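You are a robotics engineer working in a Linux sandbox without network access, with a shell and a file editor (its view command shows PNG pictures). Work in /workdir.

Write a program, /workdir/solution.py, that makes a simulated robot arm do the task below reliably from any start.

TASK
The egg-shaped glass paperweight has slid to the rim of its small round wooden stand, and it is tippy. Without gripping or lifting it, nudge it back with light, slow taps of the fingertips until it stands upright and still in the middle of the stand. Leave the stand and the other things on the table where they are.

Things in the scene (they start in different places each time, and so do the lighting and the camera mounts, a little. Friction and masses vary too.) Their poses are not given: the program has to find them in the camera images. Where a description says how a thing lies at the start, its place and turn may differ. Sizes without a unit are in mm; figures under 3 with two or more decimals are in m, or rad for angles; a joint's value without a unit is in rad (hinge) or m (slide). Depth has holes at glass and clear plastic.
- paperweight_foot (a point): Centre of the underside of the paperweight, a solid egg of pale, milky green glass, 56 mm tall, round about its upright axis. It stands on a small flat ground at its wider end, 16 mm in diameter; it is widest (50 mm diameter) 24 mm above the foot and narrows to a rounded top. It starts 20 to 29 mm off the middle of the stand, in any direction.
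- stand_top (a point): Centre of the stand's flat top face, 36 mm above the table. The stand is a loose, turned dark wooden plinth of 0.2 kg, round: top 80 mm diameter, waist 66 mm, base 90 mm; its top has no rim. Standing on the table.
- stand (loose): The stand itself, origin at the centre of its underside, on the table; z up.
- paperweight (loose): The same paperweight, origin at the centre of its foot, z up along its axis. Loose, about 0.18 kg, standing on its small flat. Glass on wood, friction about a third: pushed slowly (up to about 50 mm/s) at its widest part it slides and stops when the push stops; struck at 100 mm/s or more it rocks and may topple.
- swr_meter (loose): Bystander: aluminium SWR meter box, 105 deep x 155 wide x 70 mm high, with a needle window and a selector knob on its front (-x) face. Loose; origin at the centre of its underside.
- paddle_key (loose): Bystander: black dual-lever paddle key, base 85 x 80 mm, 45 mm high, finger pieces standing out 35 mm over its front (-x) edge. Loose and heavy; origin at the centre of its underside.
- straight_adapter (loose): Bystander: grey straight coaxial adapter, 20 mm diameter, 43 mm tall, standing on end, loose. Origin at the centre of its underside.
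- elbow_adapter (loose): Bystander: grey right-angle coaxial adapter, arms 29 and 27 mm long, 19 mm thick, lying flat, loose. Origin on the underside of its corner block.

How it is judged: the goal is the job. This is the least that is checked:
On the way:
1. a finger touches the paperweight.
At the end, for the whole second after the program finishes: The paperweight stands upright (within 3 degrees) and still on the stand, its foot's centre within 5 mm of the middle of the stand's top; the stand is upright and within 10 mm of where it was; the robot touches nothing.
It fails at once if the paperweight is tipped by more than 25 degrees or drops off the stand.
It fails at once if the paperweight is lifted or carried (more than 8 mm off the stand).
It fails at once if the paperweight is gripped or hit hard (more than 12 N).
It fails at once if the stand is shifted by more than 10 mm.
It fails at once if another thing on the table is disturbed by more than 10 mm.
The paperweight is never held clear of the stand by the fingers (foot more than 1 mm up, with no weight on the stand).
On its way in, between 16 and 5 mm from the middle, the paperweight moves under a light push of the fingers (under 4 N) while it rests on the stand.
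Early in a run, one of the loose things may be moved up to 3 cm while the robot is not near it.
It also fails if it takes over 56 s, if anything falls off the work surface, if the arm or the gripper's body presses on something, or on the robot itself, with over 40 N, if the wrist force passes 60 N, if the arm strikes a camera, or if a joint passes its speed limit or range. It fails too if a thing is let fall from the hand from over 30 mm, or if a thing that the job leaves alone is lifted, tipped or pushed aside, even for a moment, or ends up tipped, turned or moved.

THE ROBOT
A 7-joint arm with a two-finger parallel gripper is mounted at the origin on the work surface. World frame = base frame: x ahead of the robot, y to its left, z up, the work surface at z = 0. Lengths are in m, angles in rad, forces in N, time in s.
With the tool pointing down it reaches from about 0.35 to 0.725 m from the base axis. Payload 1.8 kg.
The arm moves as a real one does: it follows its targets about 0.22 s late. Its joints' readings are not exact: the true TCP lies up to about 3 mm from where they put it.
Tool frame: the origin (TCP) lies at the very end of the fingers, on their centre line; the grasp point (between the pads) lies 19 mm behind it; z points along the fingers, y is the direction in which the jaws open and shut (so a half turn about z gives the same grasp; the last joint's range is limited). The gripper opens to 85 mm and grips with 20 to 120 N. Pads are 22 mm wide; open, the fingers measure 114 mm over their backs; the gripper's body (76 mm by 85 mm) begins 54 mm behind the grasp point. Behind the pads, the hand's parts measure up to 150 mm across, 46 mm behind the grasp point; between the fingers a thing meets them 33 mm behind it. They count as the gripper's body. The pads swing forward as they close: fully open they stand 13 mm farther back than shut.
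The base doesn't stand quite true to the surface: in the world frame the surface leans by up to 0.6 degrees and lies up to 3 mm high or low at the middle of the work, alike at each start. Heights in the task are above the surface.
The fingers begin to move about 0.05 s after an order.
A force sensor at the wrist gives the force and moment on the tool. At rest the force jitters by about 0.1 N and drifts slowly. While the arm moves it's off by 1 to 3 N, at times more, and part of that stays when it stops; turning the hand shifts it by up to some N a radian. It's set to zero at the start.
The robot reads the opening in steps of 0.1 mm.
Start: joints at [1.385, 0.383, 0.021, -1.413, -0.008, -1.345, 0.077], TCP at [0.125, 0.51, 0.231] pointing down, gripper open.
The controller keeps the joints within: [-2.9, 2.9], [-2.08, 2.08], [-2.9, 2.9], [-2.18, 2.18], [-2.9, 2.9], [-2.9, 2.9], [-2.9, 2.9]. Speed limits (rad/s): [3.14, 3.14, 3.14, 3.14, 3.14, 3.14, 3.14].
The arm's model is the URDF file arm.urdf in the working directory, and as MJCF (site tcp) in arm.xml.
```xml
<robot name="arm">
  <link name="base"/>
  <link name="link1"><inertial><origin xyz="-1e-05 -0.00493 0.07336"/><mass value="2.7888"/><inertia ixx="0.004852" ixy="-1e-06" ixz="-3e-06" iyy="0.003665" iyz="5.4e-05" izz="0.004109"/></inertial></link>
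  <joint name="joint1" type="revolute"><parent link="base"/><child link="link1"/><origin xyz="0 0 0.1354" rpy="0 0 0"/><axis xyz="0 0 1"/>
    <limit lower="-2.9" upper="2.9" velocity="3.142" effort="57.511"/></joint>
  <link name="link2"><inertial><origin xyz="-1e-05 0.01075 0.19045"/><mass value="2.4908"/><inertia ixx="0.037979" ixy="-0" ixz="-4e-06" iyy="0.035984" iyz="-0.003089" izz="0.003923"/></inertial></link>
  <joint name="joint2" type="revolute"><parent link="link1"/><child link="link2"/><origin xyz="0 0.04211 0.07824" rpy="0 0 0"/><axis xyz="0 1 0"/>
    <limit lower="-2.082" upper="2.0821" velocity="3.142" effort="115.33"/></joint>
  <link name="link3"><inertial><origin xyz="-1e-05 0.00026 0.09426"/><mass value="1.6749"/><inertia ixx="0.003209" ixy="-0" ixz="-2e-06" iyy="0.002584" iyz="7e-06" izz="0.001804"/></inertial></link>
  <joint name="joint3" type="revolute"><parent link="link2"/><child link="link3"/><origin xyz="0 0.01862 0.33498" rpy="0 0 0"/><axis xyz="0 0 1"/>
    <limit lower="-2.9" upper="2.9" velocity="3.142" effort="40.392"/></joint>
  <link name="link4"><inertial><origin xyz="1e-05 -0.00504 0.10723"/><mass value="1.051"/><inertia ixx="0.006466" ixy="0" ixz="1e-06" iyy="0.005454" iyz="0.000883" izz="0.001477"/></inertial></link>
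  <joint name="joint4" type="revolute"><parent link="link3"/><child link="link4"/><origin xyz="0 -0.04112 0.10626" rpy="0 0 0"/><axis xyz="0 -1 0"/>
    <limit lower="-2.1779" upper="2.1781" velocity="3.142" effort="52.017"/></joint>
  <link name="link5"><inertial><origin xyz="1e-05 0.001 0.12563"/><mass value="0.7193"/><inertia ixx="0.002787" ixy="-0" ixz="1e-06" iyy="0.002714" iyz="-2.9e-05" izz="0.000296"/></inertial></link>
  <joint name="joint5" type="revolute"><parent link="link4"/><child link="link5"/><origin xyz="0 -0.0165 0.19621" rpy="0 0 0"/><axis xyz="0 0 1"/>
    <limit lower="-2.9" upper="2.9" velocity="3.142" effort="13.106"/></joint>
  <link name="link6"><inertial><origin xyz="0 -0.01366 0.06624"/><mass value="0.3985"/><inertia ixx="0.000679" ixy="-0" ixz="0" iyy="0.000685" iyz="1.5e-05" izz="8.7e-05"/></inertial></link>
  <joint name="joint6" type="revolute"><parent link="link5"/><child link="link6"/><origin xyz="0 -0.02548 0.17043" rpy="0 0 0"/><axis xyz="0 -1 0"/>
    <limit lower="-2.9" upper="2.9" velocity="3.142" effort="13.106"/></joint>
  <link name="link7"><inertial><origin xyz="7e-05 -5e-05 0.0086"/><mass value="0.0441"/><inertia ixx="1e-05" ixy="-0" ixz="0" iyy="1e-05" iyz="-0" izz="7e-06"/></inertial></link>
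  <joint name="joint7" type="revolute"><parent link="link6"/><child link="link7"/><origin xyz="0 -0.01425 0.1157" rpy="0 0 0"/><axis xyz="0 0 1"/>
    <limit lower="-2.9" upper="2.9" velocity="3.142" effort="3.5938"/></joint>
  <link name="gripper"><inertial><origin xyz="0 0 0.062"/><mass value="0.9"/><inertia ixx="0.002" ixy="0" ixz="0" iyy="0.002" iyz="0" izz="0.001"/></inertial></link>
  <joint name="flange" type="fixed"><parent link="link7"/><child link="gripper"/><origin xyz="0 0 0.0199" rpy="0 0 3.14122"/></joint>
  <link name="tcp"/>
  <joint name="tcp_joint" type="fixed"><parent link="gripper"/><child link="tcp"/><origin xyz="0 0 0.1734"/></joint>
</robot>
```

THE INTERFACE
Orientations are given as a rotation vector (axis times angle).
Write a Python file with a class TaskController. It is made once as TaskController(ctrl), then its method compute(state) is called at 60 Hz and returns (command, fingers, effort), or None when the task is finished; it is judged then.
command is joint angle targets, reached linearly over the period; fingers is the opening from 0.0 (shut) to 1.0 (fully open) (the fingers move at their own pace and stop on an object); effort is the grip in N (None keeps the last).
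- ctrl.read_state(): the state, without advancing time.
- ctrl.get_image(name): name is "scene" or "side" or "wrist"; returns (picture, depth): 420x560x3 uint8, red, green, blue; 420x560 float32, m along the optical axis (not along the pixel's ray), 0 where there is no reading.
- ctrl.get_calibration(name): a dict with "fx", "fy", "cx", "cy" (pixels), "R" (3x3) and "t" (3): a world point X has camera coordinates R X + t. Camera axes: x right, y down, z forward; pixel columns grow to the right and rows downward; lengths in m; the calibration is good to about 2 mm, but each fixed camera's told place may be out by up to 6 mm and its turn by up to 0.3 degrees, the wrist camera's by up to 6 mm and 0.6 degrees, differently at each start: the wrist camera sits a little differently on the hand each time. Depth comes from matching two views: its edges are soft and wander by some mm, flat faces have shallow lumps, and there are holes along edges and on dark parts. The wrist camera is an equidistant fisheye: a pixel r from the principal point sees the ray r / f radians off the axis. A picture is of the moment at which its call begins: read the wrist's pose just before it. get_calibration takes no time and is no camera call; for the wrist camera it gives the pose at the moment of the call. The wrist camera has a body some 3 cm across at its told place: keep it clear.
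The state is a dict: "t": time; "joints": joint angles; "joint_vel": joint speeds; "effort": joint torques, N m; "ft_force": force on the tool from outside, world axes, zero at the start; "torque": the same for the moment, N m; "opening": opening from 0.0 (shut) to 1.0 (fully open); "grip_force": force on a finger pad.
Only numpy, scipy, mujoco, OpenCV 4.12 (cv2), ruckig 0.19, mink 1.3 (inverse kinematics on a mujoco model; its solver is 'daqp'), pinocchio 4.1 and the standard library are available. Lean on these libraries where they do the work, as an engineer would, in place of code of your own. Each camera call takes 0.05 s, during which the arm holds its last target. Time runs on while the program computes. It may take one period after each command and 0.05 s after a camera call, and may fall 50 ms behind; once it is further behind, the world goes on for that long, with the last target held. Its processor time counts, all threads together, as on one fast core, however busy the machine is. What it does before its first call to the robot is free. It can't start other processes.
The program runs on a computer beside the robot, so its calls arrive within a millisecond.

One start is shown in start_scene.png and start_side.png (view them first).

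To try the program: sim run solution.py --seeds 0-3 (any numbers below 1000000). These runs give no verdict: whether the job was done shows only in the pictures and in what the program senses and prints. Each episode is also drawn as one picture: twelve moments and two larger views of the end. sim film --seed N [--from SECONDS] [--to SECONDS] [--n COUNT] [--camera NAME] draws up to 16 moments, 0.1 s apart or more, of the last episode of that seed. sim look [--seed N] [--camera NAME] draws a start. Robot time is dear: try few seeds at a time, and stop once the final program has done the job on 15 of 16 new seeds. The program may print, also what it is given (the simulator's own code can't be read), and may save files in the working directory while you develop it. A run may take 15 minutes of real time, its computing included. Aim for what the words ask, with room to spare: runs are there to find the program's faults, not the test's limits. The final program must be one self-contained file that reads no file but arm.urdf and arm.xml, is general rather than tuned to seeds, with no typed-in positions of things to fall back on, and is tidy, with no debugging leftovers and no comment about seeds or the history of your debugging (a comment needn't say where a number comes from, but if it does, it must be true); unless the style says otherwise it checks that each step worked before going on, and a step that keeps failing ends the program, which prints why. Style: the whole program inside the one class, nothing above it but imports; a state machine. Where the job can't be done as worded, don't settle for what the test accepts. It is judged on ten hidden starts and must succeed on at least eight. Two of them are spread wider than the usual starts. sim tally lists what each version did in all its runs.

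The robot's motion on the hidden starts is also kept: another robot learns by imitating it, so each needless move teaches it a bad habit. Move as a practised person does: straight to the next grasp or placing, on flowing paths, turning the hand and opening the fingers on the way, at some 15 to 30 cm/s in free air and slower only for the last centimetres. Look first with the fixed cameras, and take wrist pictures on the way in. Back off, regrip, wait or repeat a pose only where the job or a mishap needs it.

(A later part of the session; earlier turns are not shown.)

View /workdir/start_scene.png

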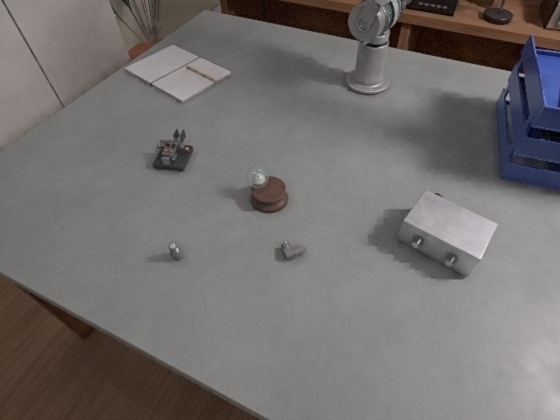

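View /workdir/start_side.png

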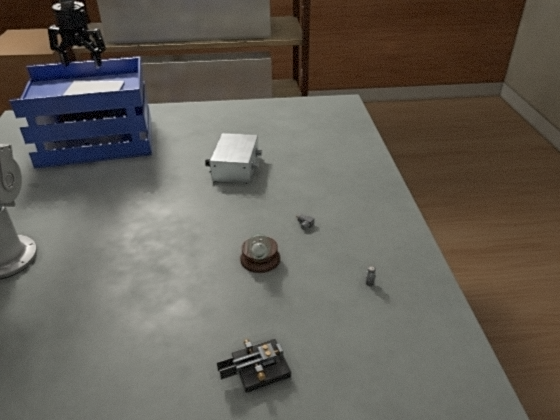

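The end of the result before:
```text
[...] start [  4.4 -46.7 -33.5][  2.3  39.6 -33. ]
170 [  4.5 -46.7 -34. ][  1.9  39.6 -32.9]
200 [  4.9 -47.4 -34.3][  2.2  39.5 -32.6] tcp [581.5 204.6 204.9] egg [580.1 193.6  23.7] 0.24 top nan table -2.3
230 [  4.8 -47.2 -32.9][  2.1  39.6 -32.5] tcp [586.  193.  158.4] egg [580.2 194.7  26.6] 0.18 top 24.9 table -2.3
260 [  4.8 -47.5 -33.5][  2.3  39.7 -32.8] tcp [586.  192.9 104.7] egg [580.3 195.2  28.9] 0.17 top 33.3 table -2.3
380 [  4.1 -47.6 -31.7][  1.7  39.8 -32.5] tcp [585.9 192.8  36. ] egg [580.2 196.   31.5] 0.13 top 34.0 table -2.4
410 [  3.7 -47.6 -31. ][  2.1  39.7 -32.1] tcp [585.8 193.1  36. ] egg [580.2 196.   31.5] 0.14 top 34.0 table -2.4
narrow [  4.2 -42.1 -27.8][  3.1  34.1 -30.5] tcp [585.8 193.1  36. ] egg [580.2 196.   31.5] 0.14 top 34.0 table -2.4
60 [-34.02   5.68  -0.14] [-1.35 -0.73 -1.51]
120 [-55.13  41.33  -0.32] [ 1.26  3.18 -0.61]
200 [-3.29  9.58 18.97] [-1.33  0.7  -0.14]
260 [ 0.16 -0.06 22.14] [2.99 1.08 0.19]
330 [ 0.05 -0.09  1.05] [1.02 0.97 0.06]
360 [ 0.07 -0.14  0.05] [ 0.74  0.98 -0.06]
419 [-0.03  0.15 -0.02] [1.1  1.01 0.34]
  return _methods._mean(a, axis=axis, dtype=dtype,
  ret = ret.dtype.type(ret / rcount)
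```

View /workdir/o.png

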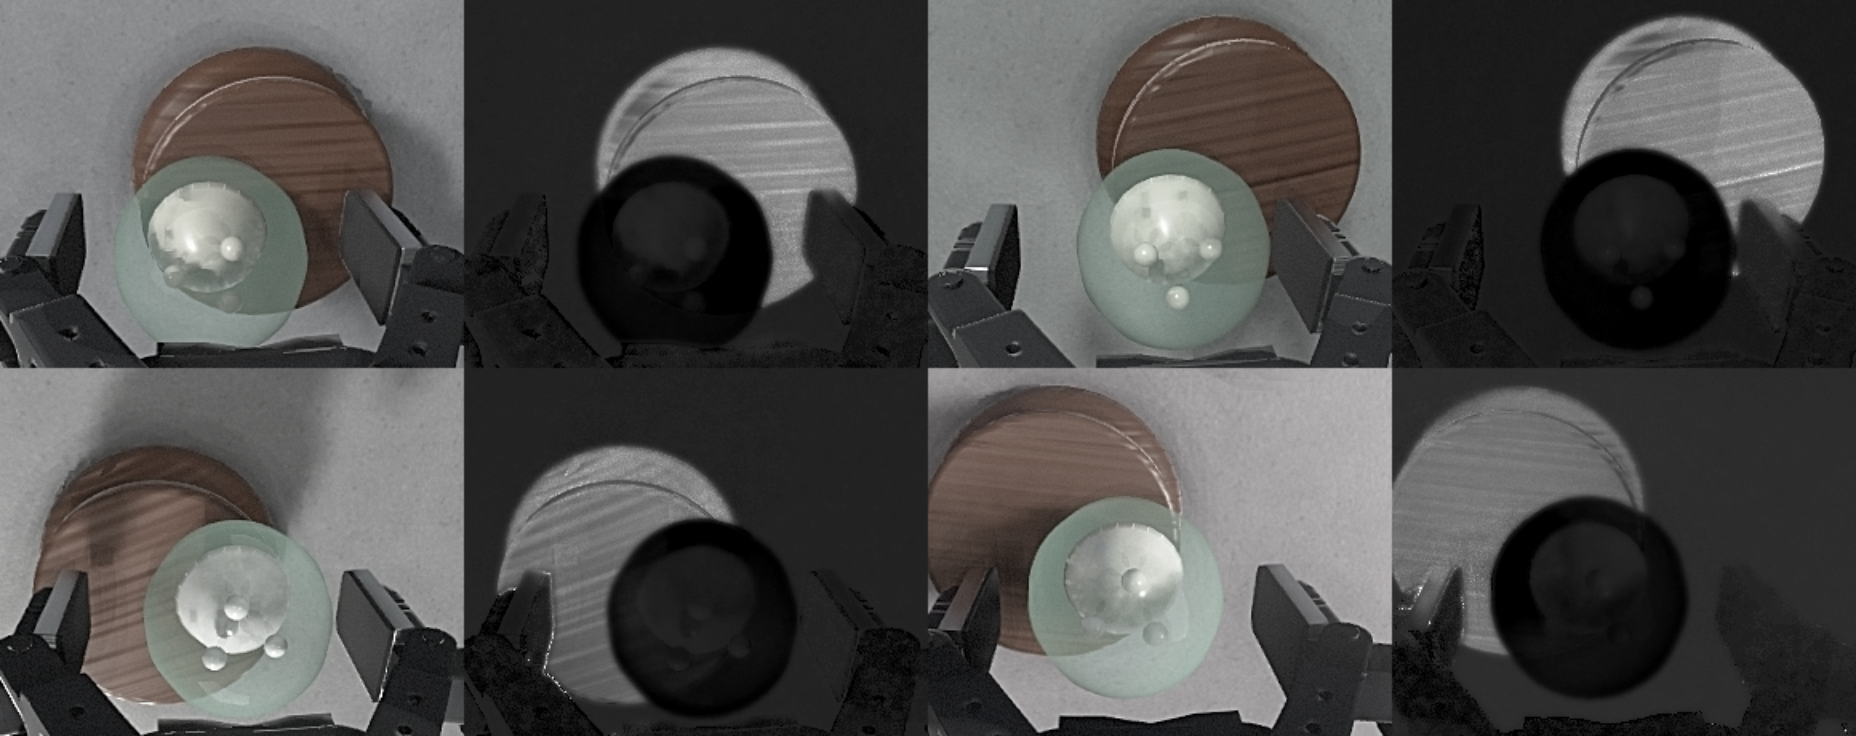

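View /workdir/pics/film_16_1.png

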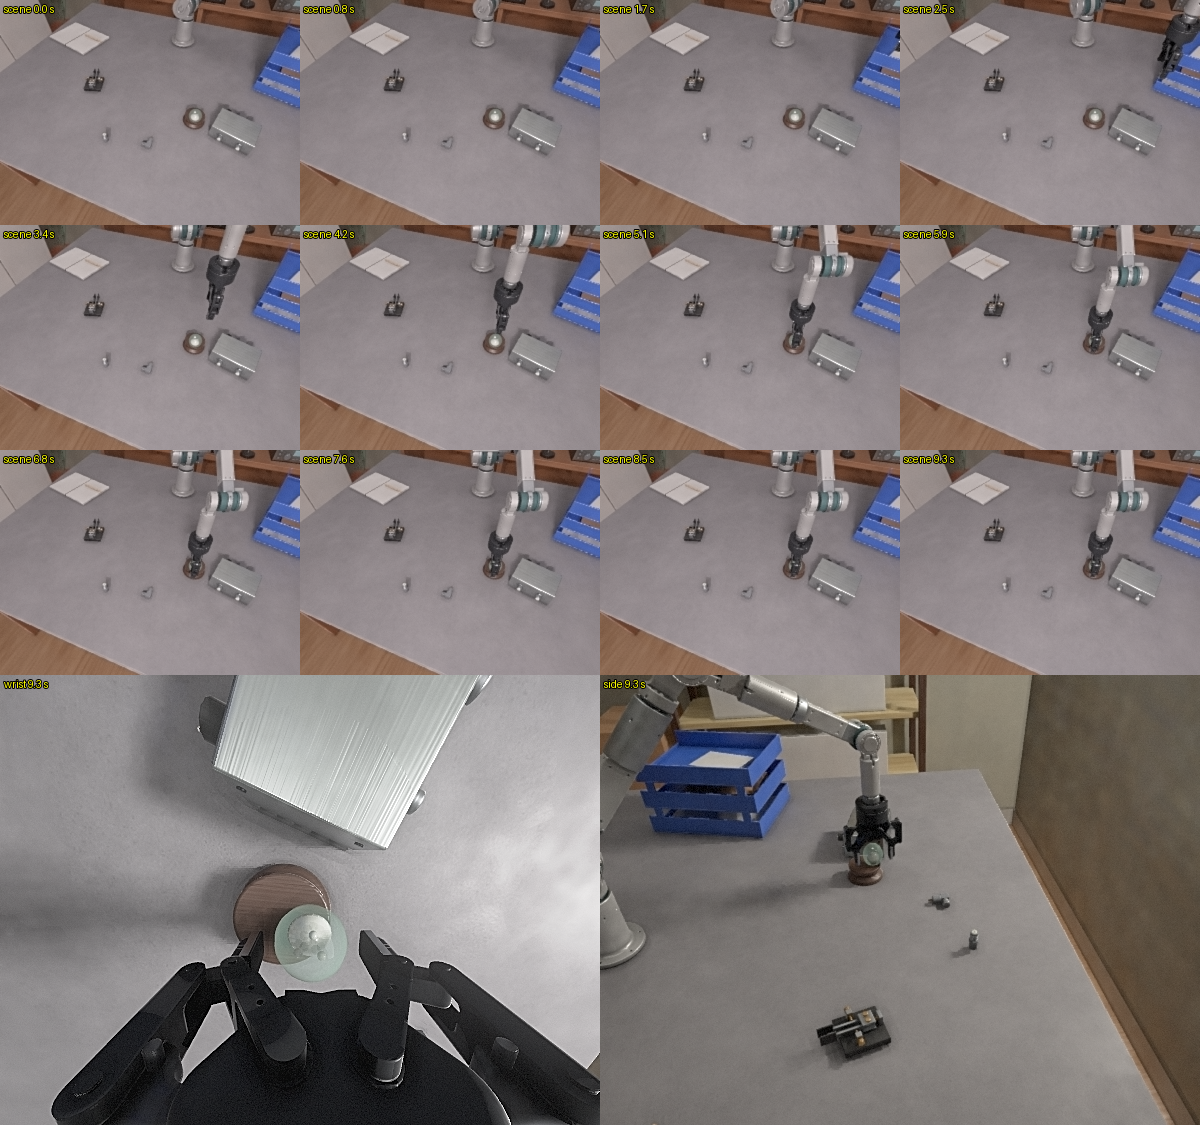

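```bash
cd /workdir; cat > v2.py <<'E'
import numpy as np,pickle,cv2,glob,mujoco,time
from scipy.optimize import least_squares
np.set_printoptions(suppress=True,precision=1)
def rays(c,u,v,fish):
    x=(u-c['cx'])/c['fx'];y=(v-c['cy'])/c['fy'];r=np.hypot(x,y)+1e-9;k=np.tan(r)/r if fish else 1
    return np.stack([x*k,y*k,np.ones_like(x)],-1)@c['R']
def proj(c,P,fish):
    q=P@c['R'].T+c['t'];x=q[...,:2]/q[...,2:]
    if fish: r=np.linalg.norm(x,axis=-1,keepdims=True)+1e-9;x=x*np.arctan(r)/r
    return (x*[c['fx'],c['fy']]+[c['cx'],c['cy']]).astype(np.float32)
def sil(o,r,x,z,zs,rs):
    r=r/-r[:,2:];q=o[:2]+r[:,None,:2]*(o[2]-z-zs)[None,:,None]-x[:2]
    return (np.linalg.norm(q,axis=2)-rs).min(1)*1e3
zs=np.linspace(0,.056,57);rs=.025*np.sqrt(np.clip(1-((zs-.024)/np.where(zs>.024,.032,.0253))**2,0,1))
def see(c,im,dp,fish,guess,drop):
    v,u=np.mgrid[:420,:560];o=-c['R'].T@c['t'];ry=rays(c,u,v,fish);P=o+ry*dp[...,None]
    n=25 if fish else 9
    h=cv2.morphologyEx((dp==0).astype(np.uint8),cv2.MORPH_OPEN,cv2.getStructuringElement(cv2.MORPH_ELLIPSE,(n,n)))
    g=proj(c,np.r_[guess,.06],fish);cs=cv2.findContours(h,0,1)[0];k=min(cs,key=lambda k:np.linalg.norm(k[:,0].mean(0)-g))[:,0];r=ry[k[:,1],k[:,0]]
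    d=np.linalg.norm(P[...,:2]-guess,axis=-1);tab=np.median(P[(dp>0)&(d<.13)&(d>.08)&(P[...,2]<.022),2])
    top=np.median(P[(dp>0)&(d<.06)&(abs(P[...,2]-tab-.036)<.006),2])
    zt=top if fish else .036
    e=least_squares(lambda x:sil(o,r,x,zt,zs,rs)-x[2]*1e3,np.r_[guess,0],loss='cauchy',f_scale=.5,x_scale=.01).x
    st=.0005;g=np.arange(-160,161)*st;G=np.stack([*np.meshgrid(e[0]+g,e[1]+g),np.full((321,321),zt)],-1)
    H=np.where(dp>0,P[...,2]-top,np.nan).astype(np.float32);Hh=cv2.remap(H,proj(c,G,fish),None,cv2.INTER_NEAREST)
    lab=((Hh>-drop)&(Hh<.006)).astype(np.float32)-(Hh<=-drop)
    K=(np.hypot(*np.mgrid[-80:81,-80:81])<=80).astype(np.float32)
    S=cv2.matchTemplate(lab,K,cv2.TM_CCORR);j,i=np.unravel_index(S.argmax(),S.shape);s=e[:2]+(np.array([i,j])-80)*st
    f=im.astype(float);ra=f[...,0]/(f[...,1]+1);near=np.linalg.norm(P[...,:2]-s,axis=-1)
    a=np.median(ra[(dp>0)&(near<.035)&(abs(H)<.004)]);b=np.median(ra[(dp>0)&(near>.06)&(near<.09)&(H<-.025)])
    w=cv2.morphologyEx((ra>(a+b)/2).astype(np.uint8),cv2.MORPH_OPEN,np.ones((3,3)));cs=cv2.findContours(w,0,1)[0];k=np.vstack(cs)[:,0]
    occ=cv2.dilate((h|((H>.008)&fish)).astype(np.uint8),np.ones((n//3,n//3)));k=k[occ[k[:,1],k[:,0]]==0];r=ry[k[:,1],k[:,0]]
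    Z=np.array([-.036,-.030,-.005,-.001]);Rr=np.array([.045,.045,.04,.04]);r=r[abs(sil(o,r,s,zt,Z,Rr))<8]
    F=least_squares(lambda x:sil(o,r,x,zt,Z,Rr)-x[2]*1e3,np.r_[s,0],loss='cauchy',f_scale=.5,x_scale=.01);s2=F.x
    return 'egg',e*1e3,'top',round(top*1e3,1),round((top-tab)*1e3,1),'off depth',(e[:2]-s)*1e3,'off col',(e[:2]-s2[:2])*1e3,round(s2[2]*1e3,1),np.median(abs(F.fun)).round(2)
for f,k in zip(sorted(glob.glob('data/p_0*')),(2,3,1,0)):
    L,tr,a,b=pickle.load(open(f,'rb'));print(f);g=(a[0]+b[0])[:2]/2
    d=pickle.load(open(f'data/cap{k}.pkl','rb'))
    for n in('scene','side'):
      for dr in (.005,.008): print(n,*see(d[n][1],*d[n][0],False,g,dr))
    for tag,st,c,(im,dp) in L[2:]: print(tag,*see(c,im,dp,True,g,.012))
E
python3 v2.py
```

```text
data/p_0.509_-0.089.pkl
scene egg [508.8 -84.4  -1.3] top 31.8 35.6 off depth [-8.  17.5] off col [-6.9 20.1] -3.2 0.6
scene egg [508.8 -84.4  -1.3] top 31.8 35.6 off depth [-9.5 17.5] off col [-7.  20.1] -3.2 0.53
side egg [507.6 -94.3  -1.7] top 31.5 36.6 off depth [-7. 18.] off col [-6.6 17.6] -2.0 0.53
side egg [507.6 -94.3  -1.7] top 31.5 36.6 off depth [-7.  19.5] off col [-6.6 17.6] -2.0 0.53
200 egg [505.7 -87.5  -0.9] top 37.6 36.0 off depth [-7.5 19. ] off col [-6.4 19.8] -0.7 0.26
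230 egg [506.  -87.7  -0.9] top 37.4 35.9 off depth [-7.  19.5] off col [-6.4 19.8] -0.7 0.25
260 egg [506.2 -88.   -0.7] top 37.2 36.0 off depth [-7.5 19. ] off col [-6.6 19.6] -0.6 0.21
380 egg [507.  -87.9  -0.6] top 36.9 35.9 off depth [-7.5 19.5] off col [-6.3 19.9] -0.6 0.23
410 egg [507.  -87.9  -0.6] top 36.9 35.9 off depth [-7.5 19.5] off col [-6.3 19.9] -0.6 0.24
narrow egg [507.  -87.9  -0.6] top 36.9 36.0 off depth [-7. 19.] off col [-6.3 19.9] -0.6 0.23
data/p_0.522_-0.103.pkl
scene egg [ 518.4 -101.9   -1.2] top 37.0 34.9 off depth [-28.5  -6.5] off col [-26.1  -3.8] -3.4 0.93
scene egg [ 518.4 -101.9   -1.2] top 37.0 34.9 off depth [-30.   -7.5] off col [-26.7  -3.3] -2.7 1.04
side egg [ 525.  -102.8   -1.3] top 38.6 36.2 off depth [-24.5  -2. ] off col [-26.5  -3.5] -2.0 0.53
side egg [ 525.  -102.8   -1.3] top 38.6 36.2 off depth [-25.5   0. ] off col [-26.5  -3.4] -2.1 0.55
200 egg [ 527.2 -103.7   -1.2] top 39.3 35.4 off depth [-25.5  -3. ] off col [-26.3  -2.6] -1.1 0.25
230 egg [ 527.9 -103.7   -1. ] top 38.7 35.5 off depth [-25.5  -3. ] off col [-26.3  -2.5] -1.0 0.21
260 egg [ 528.3 -103.6   -1. ] top 38.0 35.5 off depth [-25.5  -3. ] off col [-26.5  -2.4] -0.9 0.2
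380 egg [ 529.  -103.2   -0.9] top 37.1 35.7 off depth [-26.  -3.] off col [-26.6  -2.1] -0.7 0.16
410 egg [ 529.  -103.2   -0.9] top 37.1 35.7 off depth [-26.  -3.] off col [-26.6  -2.2] -0.8 0.15
narrow egg [ 529.  -103.2   -0.9] top 37.1 35.7 off depth [-26.  -3.] off col [-26.6  -2.1] -0.7 0.16
data/p_0.523_-0.080.pkl
scene egg [522.  -76.8  -1.8] top 25.4 33.7 off depth [-22.  -17.5] off col [-17.8 -17.6] -2.7 0.7
scene egg [522.  -76.8  -1.8] top 25.4 33.7 off depth [-23. -19.] off col [-18.  -17.7] -2.7 0.67
side egg [523.3 -83.5  -1.3] top 32.4 36.8 off depth [-16.5 -19. ] off col [-17.5 -18.1] -1.6 0.67
side egg [523.3 -83.5  -1.3] top 32.4 36.8 off depth [-18. -15.] off col [-17.5 -18.1] -1.6 0.67
200 egg [515.6 -80.4  -0.5] top 32.9 35.8 off depth [-18.5 -16. ] off col [-18.4 -16.4] -0.7 0.31
230 egg [516.3 -80.1  -0.7] top 33.0 35.9 off depth [-18.5 -16.5] off col [-18.4 -16.7] -0.6 0.29
260 egg [516.6 -79.9  -0.6] top 33.0 35.8 off depth [-18.5 -16. ] off col [-18.4 -16.6] -0.6 0.27
380 egg [516.9 -80.   -0.4] top 33.1 35.7 off depth [-18.5 -16. ] off col [-18.2 -16.8] -0.6 0.16
410 egg [516.9 -80.   -0.4] top 33.1 35.7 off depth [-18.5 -16. ] off col [-18.2 -16.8] -0.5 0.17
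narrow egg [516.9 -80.   -0.4] top 33.1 35.7 off depth [-18.5 -16. ] off col [-18.2 -16.9] -0.5 0.17
data/p_0.586_0.193.pkl
scene egg [588.3 200.2  -1.5] top 25.9 33.9 off depth [22.   1.5] off col [23.5  1. ] -1.7 0.52
scene egg [588.3 200.2  -1.5] top 25.9 33.9 off depth [20.5  2. ] off col [23.5  1. ] -1.7 0.52
side egg [582.9 185.7  -1.9] top 26.0 33.5 off depth [18.5  2.5] off col [27.4 -1.2] -8.7 0.93
side egg [582.9 185.7  -1.9] top 26.0 33.5 off depth [20.   4.5] off col [24.5 -1.8] -5.8 0.91
200 egg [579.3 196.4  -0.9] top 34.4 35.7 off depth [22.   0.5] off col [22.   2.1] -0.9 0.38
230 egg [579.6 196.7  -0.8] top 34.2 35.6 off depth [22.5  1. ] off col [22.4  2. ] -0.8 0.27
260 egg [579.8 196.9  -0.7] top 34.1 35.7 off depth [22.5  1. ] off col [22.5  2. ] -0.6 0.29
380 egg [579.8 197.3  -0.6] top 33.9 36.0 off depth [22.5  0.5] off col [22.5  2. ] -0.5 0.42
410 egg [579.8 197.3  -0.5] top 33.8 36.0 off depth [22.5  0.5] off col [22.5  2. ] -0.5 0.35
narrow egg [579.8 197.3  -0.6] top 33.9 36.0 off depth [22.5  1. ] off col [22.5  2. ] -0.6 0.4
```

```bash
cd /workdir; cat > solution.py <<'E'
from types import SimpleNamespace

import cv2
import mink
import mujoco
import numpy as np
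import ruckig
from scipy.interpolate import BPoly
from scipy.optimize import least_squares


class TaskController:
    """Taps a glass egg to the middle of its stand.

    The hand comes down open around the egg and nudges it at its widest part with the
    flat of one fingertip; the other finger stays clear. The wrist camera checks each tap.

        LOOK -> APPROACH -> CHECK -> LEAVE -> VERIFY
                            CHECK -> [TURN] -> TAP -> EASE -> CHECK

    A hand pose is (x, y, z, yaw) of the TCP, pointing down. Units are m, rad, s and N.
    """

    PERIOD = 1 / 60
    TIME_LIMIT = 48.0
    MAX_MISHAPS = 3
    MAX_TAPS = 10

    # The things. Heights on the egg are above its foot.
    EGG_RADIUS = 0.025
    EGG_WIDEST = 0.024
    EGG_HEIGHT = 0.056
    STAND_RADIUS = 0.040
    STAND_HEIGHT = 0.036

    # The hand.
    FULL_OPENING = 0.085
    OPENING = 0.074
    PAD_SETBACK = 0.009         # pad ends behind the TCP at OPENING
    FINGER_THICKNESS = 0.0145
    FINGER_HALF_WIDTH = 0.014
    MAX_TWIST = 2.7             # of the hand against the arm, inside the last joint's range
    YAW_LEVER = 0.06            # path length that one radian of turn counts for

    # The nudging.
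    PAD_HEIGHT = 0.014          # pad ends above the stand's top
    ENTRY_RISE = 0.055          # straight last part of the way down; it starts above the egg
    LEAVE_RISE = 0.080
    ENTRY_GAP = 0.007           # pad to egg on the way down
    EASE_GAP = 0.003            # pad to egg between taps
    TAP_LENGTH = 0.011
    AIM_TOLERANCE = 0.0012      # sideways miss that is not worth a turn of the hand
    CENTRED = 0.002
    ACCEPTED = 0.0035
    BUMP_FORCE = 8.0

    # The motion.
    FREE_SPEED = 0.28
    NEAR_SPEED = 0.06
    TAP_SPEED = 0.022
    ACCELERATION = 0.7
    GLIDE = 0.18                # gentle braking into the place around the egg
    PICTURE_MARKS = (0.19, 0.11)    # way left to go at the wrist pictures

    def __init__(self, ctrl):
        self.ctrl = ctrl
        model = mujoco.MjModel.from_xml_path("arm.xml")
        self.arm = mink.Configuration(model)
        self.measured = mink.Configuration(model)
        self.hand_task = mink.FrameTask("tcp", "site", position_cost=1.0, orientation_cost=0.3)
        self.elbow_task = mink.PostureTask(model, cost=[0, 0, 0.01, 0, 0.01, 0, 0])
        self.limits = [mink.ConfigurationLimit(model)]

        # Five independent axes: the way along the path, and a shift of the whole path.
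        self.planner = ruckig.Ruckig(5, self.PERIOD)
        self.plan = ruckig.InputParameter(5)
        self.step = ruckig.OutputParameter(5)
        self.plan.synchronization = ruckig.Synchronization.No
        self.plan.max_acceleration = [self.ACCELERATION, 0.5, 0.5, 0.5, 4.0]
        self.plan.max_jerk = [5.0, 5.0, 5.0, 5.0, 30.0]

        self.egg_levels = np.linspace(0.0, self.EGG_HEIGHT, 29)
        rise = self.egg_levels - self.EGG_WIDEST
        half_axis = np.where(rise > 0, self.EGG_HEIGHT - self.EGG_WIDEST, self.EGG_RADIUS)
        self.egg_radii = self.EGG_RADIUS * np.sqrt(np.clip(1 - (rise / half_axis) ** 2, 0, 1))

        self.rays = {name: self._pixel_rays(name) for name in ("scene", "side", "wrist")}
        self.camera_shift = 0.0         # error of the wrist camera along the jaws
        self.obstacles = np.empty((0, 2))
        self.seen = None                # latest sighting of the egg and the stand
        self.contact = self.OPENING / 2 - self.EGG_RADIUS   # TCP ahead of the egg at touch
        self.last_tap = None
        self.taps = 0
        self.mishaps = 0
        self.failure = None

        state = ctrl.read_state()
        self._sense(state)
        self.arm.update(state["joints"])
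        self.elbow_task.set_target(state["joints"])
        self.command = self.hand.copy()
        self._start_path([self.command, self.command], self.NEAR_SPEED)

        self.states = {
            "LOOK": self._look, "APPROACH": self._approach, "CHECK": self._check,
            "TURN": self._turn, "TAP": self._tap, "EASE": self._ease,
            "LEAVE": self._leave, "VERIFY": self._verify,
        }
        self.phase = "LOOK"

    def compute(self, state):
        self._sense(state)
        if self.time > self.TIME_LIMIT and not self.failure:
            self.failure = "out of time"
            self.phase = self._begin_leave()
        self.phase = self.states[self.phase]()
        if self.phase == "DONE":
            if self.failure:
                print(f"Stopped: {self.failure}.")
            return None
        return self._advance(), self.OPENING / self.FULL_OPENING, None

    # ------------------------------------------------------------------ states

    def _look(self):
        """Find the egg and the stand with the fixed cameras."""
        sightings = [self._find(self._picture(name)) for name in ("scene", "side")]
        sightings = [s for s in sightings if s]
        if not sightings:
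            self._note_mishap("the fixed cameras show no paperweight on a stand")
            return "DONE" if self.failure else "LOOK"
        self.seen = SimpleNamespace(**{
            key: np.mean([getattr(s, key) for s in sightings], axis=0)
            for key in ("egg", "stand", "top")})
        swing = self._azimuth(self.seen.egg) - self._azimuth(self.command)
        return self._begin_approach(self.command[3] + swing, sighted=False)

    def _begin_approach(self, yaw, sighted):
        """Sweep over at the present height, then curve down around the egg."""
        if not self._aim(yaw):
            return "DONE"
        goal = self._pose_at(-self.ENTRY_GAP)
        self._start_path(self._swoop(self.command, goal), self.FREE_SPEED, self.GLIDE)
        self.sighted = sighted
        self.marks = [] if sighted else list(self.PICTURE_MARKS)
        self.next_picture = 0.0
        return "APPROACH"

    def _approach(self):
        """Follow the path and bend it to what the wrist camera sees on the way."""
        left = self.lengths[-1] - self.plan.current_position[0]
        at_entry = left < self.ENTRY_RISE + 0.002
        if self.marks and left < self.marks[0]:
            self.marks.pop(0)
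            self._look_ahead()
        elif at_entry and not self.sighted and self.time > self.next_picture:
            self._look_ahead()
            if not self.sighted:
                self._note_mishap("the wrist camera shows no paperweight on the way in")
        if self.failure:
            return self._begin_leave()

        # The fingers pass the egg's top only once they are lined up with it.
        shift_left = np.subtract(self.plan.target_position, self.plan.current_position)[1:3]
        lined_up = self.sighted and np.linalg.norm(shift_left) < 0.004
        if not lined_up and left < self.ENTRY_RISE + 0.04:
            self._run_to(self.lengths[-1] - self.ENTRY_RISE, self.ACCELERATION)
        else:
            self._run_to(self.lengths[-1], self.GLIDE)

        if not at_entry:
            self.rest_force = self.force
        elif self._bumped():
            return self._abort("the fingers met something on the way down")
        return "CHECK" if lined_up and self._arrived(0.001) else "APPROACH"

    def _look_ahead(self):
        """Take a wrist picture from above and shift the path's end to suit."""
        picture = self._picture("wrist")
        self.next_picture = self.time + 0.4
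        self._calibrate_on_pads(picture)
        seen = self._find(picture)
        if not seen:
            return
        self.seen, self.sighted = seen, True
        self._map_obstacles(picture)
        if self._aim(self.yaw):
            shift = self._pose_at(-self.ENTRY_GAP) - self.path[-1]
            self.plan.target_position = [self.plan.target_position[0], *shift]

    def _check(self):
        """See where the egg stands now, then tap again or leave."""
        seen = self._find(self._picture("wrist"))
        if not seen:
            self._note_mishap("the paperweight is not to be seen standing between the fingers")
            return self._begin_leave() if self.failure else "CHECK"
        before, self.seen = self.seen, seen
        if self.last_tap is not None:
            self._learn_from_tap(before)
        if self.failure or self._off_centre() < self.CENTRED:
            return self._begin_leave()
        if self.taps >= self.MAX_TAPS:
            self.failure = f"the paperweight is still off centre after {self.taps} taps"
            return self._begin_leave()
        if not self._aim(self.command[3], self.AIM_TOLERANCE):
            return self._begin_leave()
        ready = self._pose_at(-self.EASE_GAP)
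        off_pad = abs(self._cross(self.push, ready[:2] - self.command[:2]))
        if self.yaw != self.command[3] or off_pad > 0.004:
            self._start_path([self.command, ready], self.NEAR_SPEED)
            return "TURN"
        return self._begin_tap()

    def _learn_from_tap(self, before):
        """The egg stopped where the pad stopped, which tells where the two touch."""
        ahead = (self.last_tap - self.seen.egg) @ self.push
        self.last_tap = None
        if np.linalg.norm(self.seen.stand - before.stand) > 0.004:
            self.failure = "the stand moved under a tap"
        elif (self.seen.egg - before.egg) @ self.push > 0.001:
            self.contact = ahead
        else:
            self.contact = max(self.contact, ahead)
            self._note_mishap("taps do not move the paperweight")

    def _turn(self):
        """Swing the pad round the egg until it faces the middle of the stand."""
        if self._bumped():
            return self._abort("the fingers met something while turning")
        return self._begin_tap() if self._finished() else "TURN"

    def _begin_tap(self):
        """Share the way that is left into equal taps and make the first of them."""
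        way = (self.seen.stand - self.seen.egg) @ self.push
        end = self._pose_at(way / np.ceil(way / self.TAP_LENGTH))
        self._slide((end - self.command)[:2] @ self.push, self.TAP_SPEED)
        self.taps += 1
        return "TAP"

    def _tap(self):
        if self._bumped():
            return self._abort("a tap met too much resistance")
        if not self._arrived(0.0004):
            return "TAP"
        self.last_tap = self.command[:2].copy()
        self._slide(-self.EASE_GAP, self.NEAR_SPEED)
        return "EASE"

    def _ease(self):
        """Take the pad off the egg, so that it stands by itself for the picture."""
        return "CHECK" if self._arrived(self.EASE_GAP / 2) else "EASE"

    def _begin_leave(self):
        """Rise until the fingers are well above the egg."""
        end = self.command.copy()
        if self.seen:
            end[2] = max(end[2], self._work_height() + self.LEAVE_RISE)
        self._start_path([self.command, end], self.FREE_SPEED / 1.5)
        self.last_tap = None
        return "LEAVE"

    def _leave(self):
        if not self._arrived(0.003):
            return "LEAVE"
        return "DONE" if self.failure else "VERIFY"

    def _verify(self):
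        """With the hand clear, confirm the result, or go down again."""
        seen = self._find(self._picture("wrist"))
        if not seen:
            self._note_mishap("the paperweight is not to be seen standing on the stand")
            return "DONE" if self.failure else "VERIFY"
        self.seen = seen
        if self._off_centre() < self.ACCEPTED:
            print(f"Done: {self._off_centre() * 1000:.1f} mm off the middle, {self.taps} taps.")
            return "DONE"
        self._note_mishap("the paperweight does not stay in the middle")
        return "DONE" if self.failure else self._begin_approach(self.command[3], sighted=True)

    def _note_mishap(self, why):
        print(f"Mishap: {why}.")
        self.mishaps += 1
        if self.mishaps > self.MAX_MISHAPS:
            self.failure = why

    def _abort(self, why):
        """Drop the present move where the hand really is, and back out."""
        self._note_mishap(why)
        self.command[:3] = self.hand[:3]
        return self._begin_leave()

    # ------------------------------------------------------------------ aiming

    def _aim(self, yaw, tolerance=0.0):
        """Choose the push direction, and the hand's yaw for it nearest to the given one.

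        The push points at the middle of the stand unless a bystander is in the fingers'
        way. The yaw is kept if it misses the middle by less than the tolerance.
        """
        way = self.seen.stand - self.seen.egg
        direct = yaw + (self._azimuth(way) - yaw) % np.pi - np.pi / 2
        choices = [direct + np.radians(slant) for slant in (0, 15, -15, 30, -30, 45, -45, 60, -60)]
        if abs(self._cross(self._jaw_axis(yaw), way)) < tolerance:
            choices.insert(0, yaw)
        for choice in choices:
            twist = choice - self._azimuth(self.seen.egg)
            if abs(twist) > self.MAX_TWIST:
                choice -= np.copysign(np.pi, twist)
            axis = self._jaw_axis(choice)
            push = axis * np.copysign(1.0, axis @ way)
            if self._has_room(push, way @ push):
                self.yaw, self.push = choice, push
                return True
        self.failure = "there is no room for the fingers beside the paperweight"
        return False

    def _has_room(self, push, way):
        """Whether the strip that the fingers sweep is free of tall things."""
        points = self.obstacles - self.seen.egg
        along = points @ push
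        back = -(self.EGG_RADIUS + self.ENTRY_GAP + self.FINGER_THICKNESS)
        front = way + self.OPENING - self.EGG_RADIUS + self.FINGER_THICKNESS
        beside = np.abs(self._cross(push, points.T)) > self.FINGER_HALF_WIDTH
        return np.count_nonzero((along > back) & (along < front) & ~beside) < 3

    def _pose_at(self, advance):
        """The hand pose with the pushing pad that far past first touch."""
        xy = self.seen.egg + (self.contact + advance) * self.push
        return np.array([*xy, self._work_height(), self.yaw])

    def _work_height(self):
        return self.seen.top + self.PAD_HEIGHT - self.PAD_SETBACK

    def _off_centre(self):
        return np.linalg.norm(self.seen.egg - self.seen.stand)

    @staticmethod
    def _jaw_axis(yaw):
        return np.array([np.sin(yaw), -np.cos(yaw)])

    @staticmethod
    def _azimuth(vector):
        return np.arctan2(vector[1], vector[0])

    @staticmethod
    def _cross(a, b):
        return a[0] * b[1] - a[1] * b[0]

    # ------------------------------------------------------------------ motion

    def _sense(self, state):
        self.time = state["t"]
        self.force = np.array(state["ft_force"])
        self.measured.update(state["joints"])
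        frame = self.measured.get_transform_frame_to_world("tcp", "site")
        self.hand_axes = frame.rotation().as_matrix()
        self.hand = np.array([*frame.translation(), self._azimuth(self.hand_axes[:, 0])])

    def _bumped(self):
        return np.linalg.norm(self.force - self.rest_force) > self.BUMP_FORCE

    def _swoop(self, start, goal):
        """Poses on a curve round the base that stays high for long and ends straight down."""
        first, last = (np.array([np.hypot(*p[:2]), self._azimuth(p), *p[2:]]) for p in (start, goal))
        knots = first + np.outer([0.0, 0.35, 0.7, 1.0, 1.0], last - first)
        knots[:, 2] = [start[2]] * 4 + [goal[2] + self.ENTRY_RISE]
        knots[:, 3] = first[3] + np.array([0.0, 0.4, 1.0, 1.0, 1.0]) * (last[3] - first[3])
        radius, azimuth, z, yaw = BPoly(knots[:, None], [0, 1])(np.linspace(0, 1, 300)).T
        curve = np.column_stack([radius * np.cos(azimuth), radius * np.sin(azimuth), z, yaw])
        return np.vstack([curve, goal])

    def _slide(self, distance, speed):
        self._start_path([self.command, self.command + [*distance * self.push, 0, 0]], speed)

    def _start_path(self, poses, speed, braking=ACCELERATION):
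        self.path = np.array(poses)
        steps = np.diff(self.path, axis=0) * [1, 1, 1, self.YAW_LEVER]
        self.lengths = np.r_[0.0, np.cumsum(np.linalg.norm(steps, axis=1))]
        self.plan.current_position = self.plan.target_position = [0.0] * 5
        self.plan.current_velocity = self.plan.current_acceleration = [0.0] * 5
        self.plan.max_velocity = [speed, 0.15, 0.15, 0.1, 1.2]
        self._run_to(self.lengths[-1], braking)
        self.finished_at = None
        self.rest_force = self.force

    def _run_to(self, length, braking):
        self.plan.target_position = [length, *self.plan.target_position[1:]]
        self.plan.min_acceleration = [-braking, *(-a for a in self.plan.max_acceleration[1:])]

    def _advance(self):
        """Move the commanded pose on by one period and return its joint angles."""
        result = self.planner.update(self.plan, self.step)
        self.step.pass_to_input(self.plan)
        if result != ruckig.Result.Finished:
            self.finished_at = None
        elif self.finished_at is None:
            self.finished_at = self.time
        length, *shift = self.step.new_position
        self.command = np.array([np.interp(length, self.lengths, c) for c in self.path.T]) + shift
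        down = mink.SO3.from_z_radians(self.command[3]) @ mink.SO3.from_x_radians(np.pi)
        self.hand_task.set_target(mink.SE3.from_rotation_and_translation(down, self.command[:3]))
        for _ in range(2):
            velocity = mink.solve_ik(self.arm, [self.hand_task, self.elbow_task], self.PERIOD,
                                     "daqp", damping=1e-5, limits=self.limits)
            self.arm.integrate_inplace(velocity, self.PERIOD)
        return self.arm.q.copy()

    def _finished(self):
        return self.finished_at is not None

    def _arrived(self, tolerance):
        """Whether the lagging arm has caught up with the path's end, or has had time to."""
        if not self._finished():
            return False
        behind = np.linalg.norm(self.hand[:3] - self.command[:3])
        return behind < tolerance or self.time > self.finished_at + 0.8

    # ------------------------------------------------------------------ vision

    def _pixel_rays(self, name):
        """Each pixel's ray in camera axes, scaled to unit depth."""
        lens = self.ctrl.get_calibration(name)
        v, u = np.mgrid[:420, :560].astype(np.float32)
        x, y = (u - float(lens["cx"])) / float(lens["fx"]), (v - float(lens["cy"])) / float(lens["fy"])
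        if name == "wrist":
            angle = np.hypot(x, y) + 1e-6
            stretch = np.tan(angle) / angle
            x, y = x * stretch, y * stretch
        return np.dstack([x, y, np.ones_like(x)])

    def _picture(self, name):
        """A depth picture as world points, NaN where there is no reading."""
        self._sense(self.ctrl.read_state())
        lens = self.ctrl.get_calibration(name)
        _, depth = self.ctrl.get_image(name)
        axes = np.array(lens["R"])
        origin = -axes.T @ lens["t"]
        if name == "wrist":
            origin -= self.camera_shift * self.hand_axes[:, 1]
        rays = cv2.transform(self.rays[name], axes.T)
        depth = np.where(depth > 0, depth, np.float32("nan"))
        return SimpleNamespace(fisheye=name == "wrist", lens=lens, axes=axes, origin=origin, rays=rays,
                               points=rays * depth[..., None] + origin.astype(np.float32))

    def _calibrate_on_pads(self, picture):
        """Shift the wrist camera so that it sees the pads evenly about the TCP."""
        x, y, z = ((picture.points[::2, ::2].reshape(-1, 3) - self.hand[:3]) @ self.hand_axes).T
        near = (np.abs(x) < 0.025) & (np.abs(y) < 0.07) & (z > -0.045) & (z < 0.0)
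        pads = [y[near & (side * y > 0.02)] for side in (-1, 1)]
        if min(map(len, pads)) < 30:
            return
        error = np.mean([np.median(pad) for pad in pads])
        self.camera_shift += error
        picture.origin -= error * self.hand_axes[:, 1]
        picture.points -= (error * self.hand_axes[:, 1]).astype(np.float32)

    def _map_obstacles(self, picture):
        """Keep the places near the stand where something reaches up to the fingers."""
        points = picture.points[::2, ::2]
        tall = (points[..., 2] > self.seen.top + self.PAD_HEIGHT - 0.005)
        tall &= points[..., 2] < self.hand[2] - 0.015
        tall = cv2.morphologyEx(tall.astype(np.uint8), cv2.MORPH_OPEN, np.ones((4, 4), np.uint8))
        places = points[tall > 0, :2]
        distance = np.linalg.norm(places - self.seen.stand, axis=1)
        near = (distance > self.STAND_RADIUS) & (distance < 0.12)
        self.obstacles = np.vstack([self.obstacles, places[near]])

    def _find(self, picture):
        """The egg and its stand, or None. The glass shows as an egg-shaped hole in the depth."""
        focal = picture.lens["fx"]
        level = self.STAND_HEIGHT + self.EGG_HEIGHT / 2
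        drop = picture.origin[2] - level
        width = int((0.6 if picture.fisheye else 0.3) * focal * self.EGG_RADIUS / drop) | 1
        holes = cv2.morphologyEx(np.isnan(picture.points[..., 2]).astype(np.uint8), cv2.MORPH_OPEN,
                                 cv2.getStructuringElement(cv2.MORPH_ELLIPSE, (width, width)))
        sightings = []
        for outline in cv2.findContours(holes, cv2.RETR_EXTERNAL, cv2.CHAIN_APPROX_NONE)[0]:
            u, v = outline[::1 + len(outline) // 120, 0].T
            rays = picture.rays[v, u].astype(float)
            if rays[:, 2].max() > -0.1:
                continue
            slopes = rays[:, :2] / -rays[:, 2:]
            place = picture.origin[:2] + drop * slopes.mean(axis=0)
            pixel = np.linalg.norm([*(place - picture.origin[:2]), drop]) / focal
            size = np.sqrt(cv2.contourArea(outline) / np.pi) * pixel / self.EGG_RADIUS
            if not (0.3 < np.linalg.norm(place) < 0.8 and 0.7 < size < 1.5):
                continue
            top = self._top_height(picture, place)
            egg = None if top is None else self._fit_egg(picture.origin, slopes, place, top, pixel)
            if egg is not None:
                stand, score = self._fit_stand(picture, egg, top)
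                if score > 0.15 and np.linalg.norm(stand - egg) < self.STAND_RADIUS:
                    sightings.append(SimpleNamespace(egg=egg, stand=stand, top=top, score=score))
        return max(sightings, key=lambda s: s.score, default=None)

    def _plan_view(self, picture, centre, level, cell, cells):
        """The heights seen through a level square grid, `cells` cells each way from its centre."""
        ticks = np.arange(-cells, cells + 1, dtype=np.float32) * cell
        grid = np.dstack([*np.meshgrid(ticks, ticks), np.zeros((len(ticks),) * 2, np.float32)])
        offset = picture.axes @ ([*centre, level] - picture.origin)
        x, y, z = cv2.split(cv2.transform(grid, np.column_stack([picture.axes, offset])))
        off_axis = np.hypot(x, y) + 1e-9
        scale = np.arctan2(off_axis, z) / off_axis if picture.fisheye else 1 / z
        u = x * scale * float(picture.lens["fx"]) + float(picture.lens["cx"])
        v = y * scale * float(picture.lens["fy"]) + float(picture.lens["cy"])
        return cv2.remap(picture.points, u, v, cv2.INTER_NEAREST, borderValue=(np.nan,) * 3)[..., 2]

    def _top_height(self, picture, place):
        """The height of a face near the place that stands as high as the stand's top, or None."""
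        heights = self._plan_view(picture, place, self.STAND_HEIGHT, 0.003, 40)
        table = heights[np.abs(heights) < 0.02]
        if len(table) < 100:
            return None
        near = heights[20:-20, 20:-20]
        top = near[np.abs(near - np.median(table) - self.STAND_HEIGHT) < 0.007]
        return float(np.median(top)) if len(top) > 40 else None

    def _fit_egg(self, origin, slopes, place, top, pixel):
        """The foot of the upright egg that the outline's rays graze, or None if none does."""
        crossings = origin[:2] + slopes[:, None] * (origin[2] - top - self.egg_levels)[:, None]

        def misses(guess):
            clearance = np.linalg.norm(crossings - guess[:2], axis=2) - self.egg_radii
            return (clearance.min(axis=1) - guess[2]) / pixel

        fit = least_squares(misses, [*place, 0.0], loss="cauchy", x_scale=0.01, max_nfev=25)
        matches = np.mean(np.abs(fit.fun) < 1.5) > 0.55 and abs(fit.x[2]) < 0.002 + pixel
        return fit.x[:2] if matches else None

    def _fit_stand(self, picture, egg, top):
        """The middle of the disc that best covers the top face, and the share of it seen.

        What is hidden by the egg or the fingers counts neither for nor against a place.
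        """
        cell, step_down = (0.0005, 0.012) if picture.fisheye else (0.001, 0.006)
        radius = round(self.STAND_RADIUS / cell)
        search = radius + 5
        heights = self._plan_view(picture, egg, top, cell, radius + search) - top
        votes = ((heights > -step_down) & (heights < 0.006)).astype(np.float32) - (heights <= -step_down)
        disc = (np.hypot(*np.mgrid[-radius:radius + 1, -radius:radius + 1]) <= radius).astype(np.float32)
        _, best, _, where = cv2.minMaxLoc(cv2.matchTemplate(votes, disc, cv2.TM_CCORR))
        return egg + (np.array(where) - search) * cell, best / disc.sum()
E
cat > devtail.py <<'E'


import pickle, time
_Base = TaskController
class _Spy:
    def __init__(s, c, log): s.c=c; s.log=log; s.read_state=c.read_state; s.get_calibration=c.get_calibration
    def get_image(s, n):
        st=s.c.read_state(); cal=s.c.get_calibration(n); r=s.c.get_image(n); s.log.append((n,st,cal,r)); return r
class TaskController(_Base):
    def __init__(s, c):
        s.pics=[]; s.tr=[]; s.raw=c; super().__init__(_Spy(c,s.pics))
    def _find(s,p):
        t=time.process_time(); r=super()._find(p); t=time.process_time()-t
        print('%.2f %s'%(s.time,s.phase), r and 'egg %s off %s top %.1f sc %.2f'%((r.egg*1e3).round(1),((r.egg-r.stand)*1e3).round(1),r.top*1e3,r.score),'shift %.1f contact %.1f obst %d %dms'%(s.camera_shift*1e3,s.contact*1e3,len(s.obstacles),t*1e3))
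        return r
    def compute(s, st):
        a=s.phase; r=super().compute(st)
        if s.phase=='TURN' and a!='TURN': print('   TURN %.0f deg'%np.degrees(s.yaw-s.command[3]))
        s.tr.append((st,s.phase,s.command.copy(),s.hand.copy()))
        if r is None:
            for n in('scene','side'): s.ctrl.get_image(n)
            pickle.dump((s.pics,s.tr,s.seen),open('/workdir/data/r_%d.pkl'%(time.time()*1000),'wb'))
        return r
E
cat > off.py <<'E'
import pickle,numpy as np,time
from solution import TaskController as T
class C:
    def __init__(s,d): s.d=d
    def read_state(s): return s.d['st']
    def get_calibration(s,n): return s.d[n][1]
    def get_image(s,n): return s.d[n][0]
for k in range(12):
    c=T(C(pickle.load(open(f'data/cap{k}.pkl','rb'))));o=[]
    for n in('scene','side'):
        t=time.time();r=c._find(c._picture(n));o+=[r and ((r.egg*1e3).round(),((r.egg-r.stand)*1e3).round(),round(r.score,2)),round(time.time()-t,3)]
    print(k,*o)
E
python3 off.py; cat solution.py devtail.py > dev.py; sim run dev.py --seeds 0-1
```

```text
0 (array([579., 200.]), array([20.,  3.]), np.float32(0.23)) 0.027 (array([584., 202.]), array([20.,  5.]), np.float32(0.52)) 0.037
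1 (array([513., -82.]), array([-23., -19.]), np.float32(0.69)) 0.023 (array([523., -80.]), array([-17., -18.]), np.float32(0.42)) 0.018
2 (array([505., -86.]), array([-9., 18.]), np.float32(0.59)) 0.018 (array([508., -89.]), array([-7., 19.]), np.float32(0.46)) 0.032
3 (array([ 520., -101.]), array([-28.,  -6.]), np.float32(0.79)) 0.021 (array([ 525., -106.]), array([-25.,  -1.]), np.float32(0.57)) 0.035
4 (array([683., -24.]), array([ -2., -26.]), np.float32(0.67)) 0.023 (array([684., -21.]), array([  1., -20.]), np.float32(0.21)) 0.017
5 (array([538.,  53.]), array([-10., -26.]), np.float32(0.65)) 0.02 (array([537.,  55.]), array([ -9., -23.]), np.float32(0.2)) 0.016
6 (array([510., 126.]), array([-19., -14.]), np.float32(0.69)) 0.015 (array([508., 120.]), array([-17., -12.]), np.float32(0.4)) 0.012
7 (array([469.,  79.]), array([-3., 20.]), np.float32(0.51)) 0.013 (array([469.,  73.]), array([ 0., 23.]), np.float32(0.61)) 0.012
8 (array([ 516., -161.]), array([ 20., -17.]), np.float32(0.6)) 0.015 (array([ 518., -159.]), array([ 16., -13.]), np.float32(0.38)) 0.013
9 (array([489., 142.]), array([-16., -23.]), np.float32(0.7)) 0.022 (array([488., 142.]), array([-15., -18.]), np.float32(0.26)) 0.013
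10 (array([ 489., -126.]), array([-15.,  18.]), np.float32(0.63)) 0.017 (array([ 486., -126.]), array([-13.,  21.]), np.float32(0.57)) 0.028
11 (array([ 461., -108.]), array([ -7., -20.]), np.float32(0.61)) 0.023 (array([ 464., -105.]), array([ -7., -17.]), np.float32(0.28)) 0.017
seed 0: ran (12.87 s)
  peaks (forces smoothed over 0.04 s; joint_speed as a share of its limit): {'wrist_N': 1.7, 'joint_speed': 0.22}
  printed:
    0.00 LOOK egg [ 519.7 -101.1] off [-28.  -6.] top 36.9 sc 0.79 shift 0.0 contact 12.0 obst 0 11ms
    0.05 LOOK egg [ 525.1 -105.7] off [-25.  -2.] top 38.2 sc 0.56 shift 0.0 contact 12.0 obst 0 23ms
    3.05 APPROACH egg [526.8 -95.4] off [-26.5  -3. ] top 39.2 sc 0.66 shift 1.4 contact 12.0 obst 0 19ms
    3.45 APPROACH egg [527.3 -96.5] off [-26.5  -2.5] top 39.5 sc 0.64 shift 1.5 contact 12.0 obst 0 15ms
    4.83 CHECK egg [526.4 -98. ] off [-26.5  -3. ] top 37.9 sc 0.56 shift 1.5 contact 12.0 obst 0 22ms
    6.78 CHECK egg [533.8 -96.7] off [-19.5  -2. ] top 37.8 sc 0.56 shift 1.5 contact 12.0 obst 0 36ms
    8.58 CHECK egg [543.6 -95.2] off [-10.   -0.5] top 37.7 sc 0.49 shift 1.5 contact 13.4 obst 0 37ms
    10.37 CHECK egg [553.6 -94.2] off [0.  0.5] top 37.6 sc 0.42 shift 1.5 contact 13.3 obst 0 29ms
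    11.42 VERIFY egg [554.1 -93.7] off [0. 1.] top 38.5 sc 0.43 shift 1.5 contact 13.3 obst 0 23ms
    Done: 1.0 mm off the middle, 3 taps.
seed 1: ran (12.3 s)
  peaks (forces smoothed over 0.04 s; joint_speed as a share of its limit): {'wrist_N': 1.72, 'joint_speed': 0.25}
  printed:
    0.00 LOOK egg [579.4 200.4] off [20.  3.] top 25.3 sc 0.23 shift 0.0 contact 12.0 obst 0 15ms
    0.05 LOOK egg [583.5 201.7] off [20.  5.] top 25.8 sc 0.52 shift 0.0 contact 12.0 obst 0 15ms
    2.20 APPROACH egg [582.9 197.5] off [23.5 -1. ] top 34.6 sc 0.69 shift -3.9 contact 12.0 obst 0 15ms
    2.60 APPROACH egg [583.1 197.6] off [22.5  0.5] top 34.3 sc 0.65 shift -4.0 contact 12.0 obst 1105 11ms
    3.97 CHECK egg [583.2 198. ] off [22.5  0.5] top 33.9 sc 0.53 shift -4.0 contact 12.0 obst 2695 20ms
    5.85 CHECK egg [578.  198.5] off [17.5  1.5] top 33.9 sc 0.54 shift -4.0 contact 12.0 obst 2695 32ms
    7.70 CHECK egg [569.5 198.9] off [9.  1.5] top 33.9 sc 0.46 shift -4.0 contact 14.3 obst 2695 34ms
       TURN 8 deg
    9.78 CHECK egg [560.2 197.1] off [-0.5 -0.5] top 33.8 sc 0.41 shift -4.0 contact 14.6 obst 2695 25ms
    10.85 VERIFY egg [560.1 196.4] off [-1.  -0.5] top 34.0 sc 0.45 shift -4.0 contact 14.2 obst 2695 15ms
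    Done: 1.1 mm off the middle, 3 taps.
seed 0 drawn, picture: /workdir/pics/film_18_0.png
seed 1 drawn, picture: /workdir/pics/film_18_1.png
2 run
```

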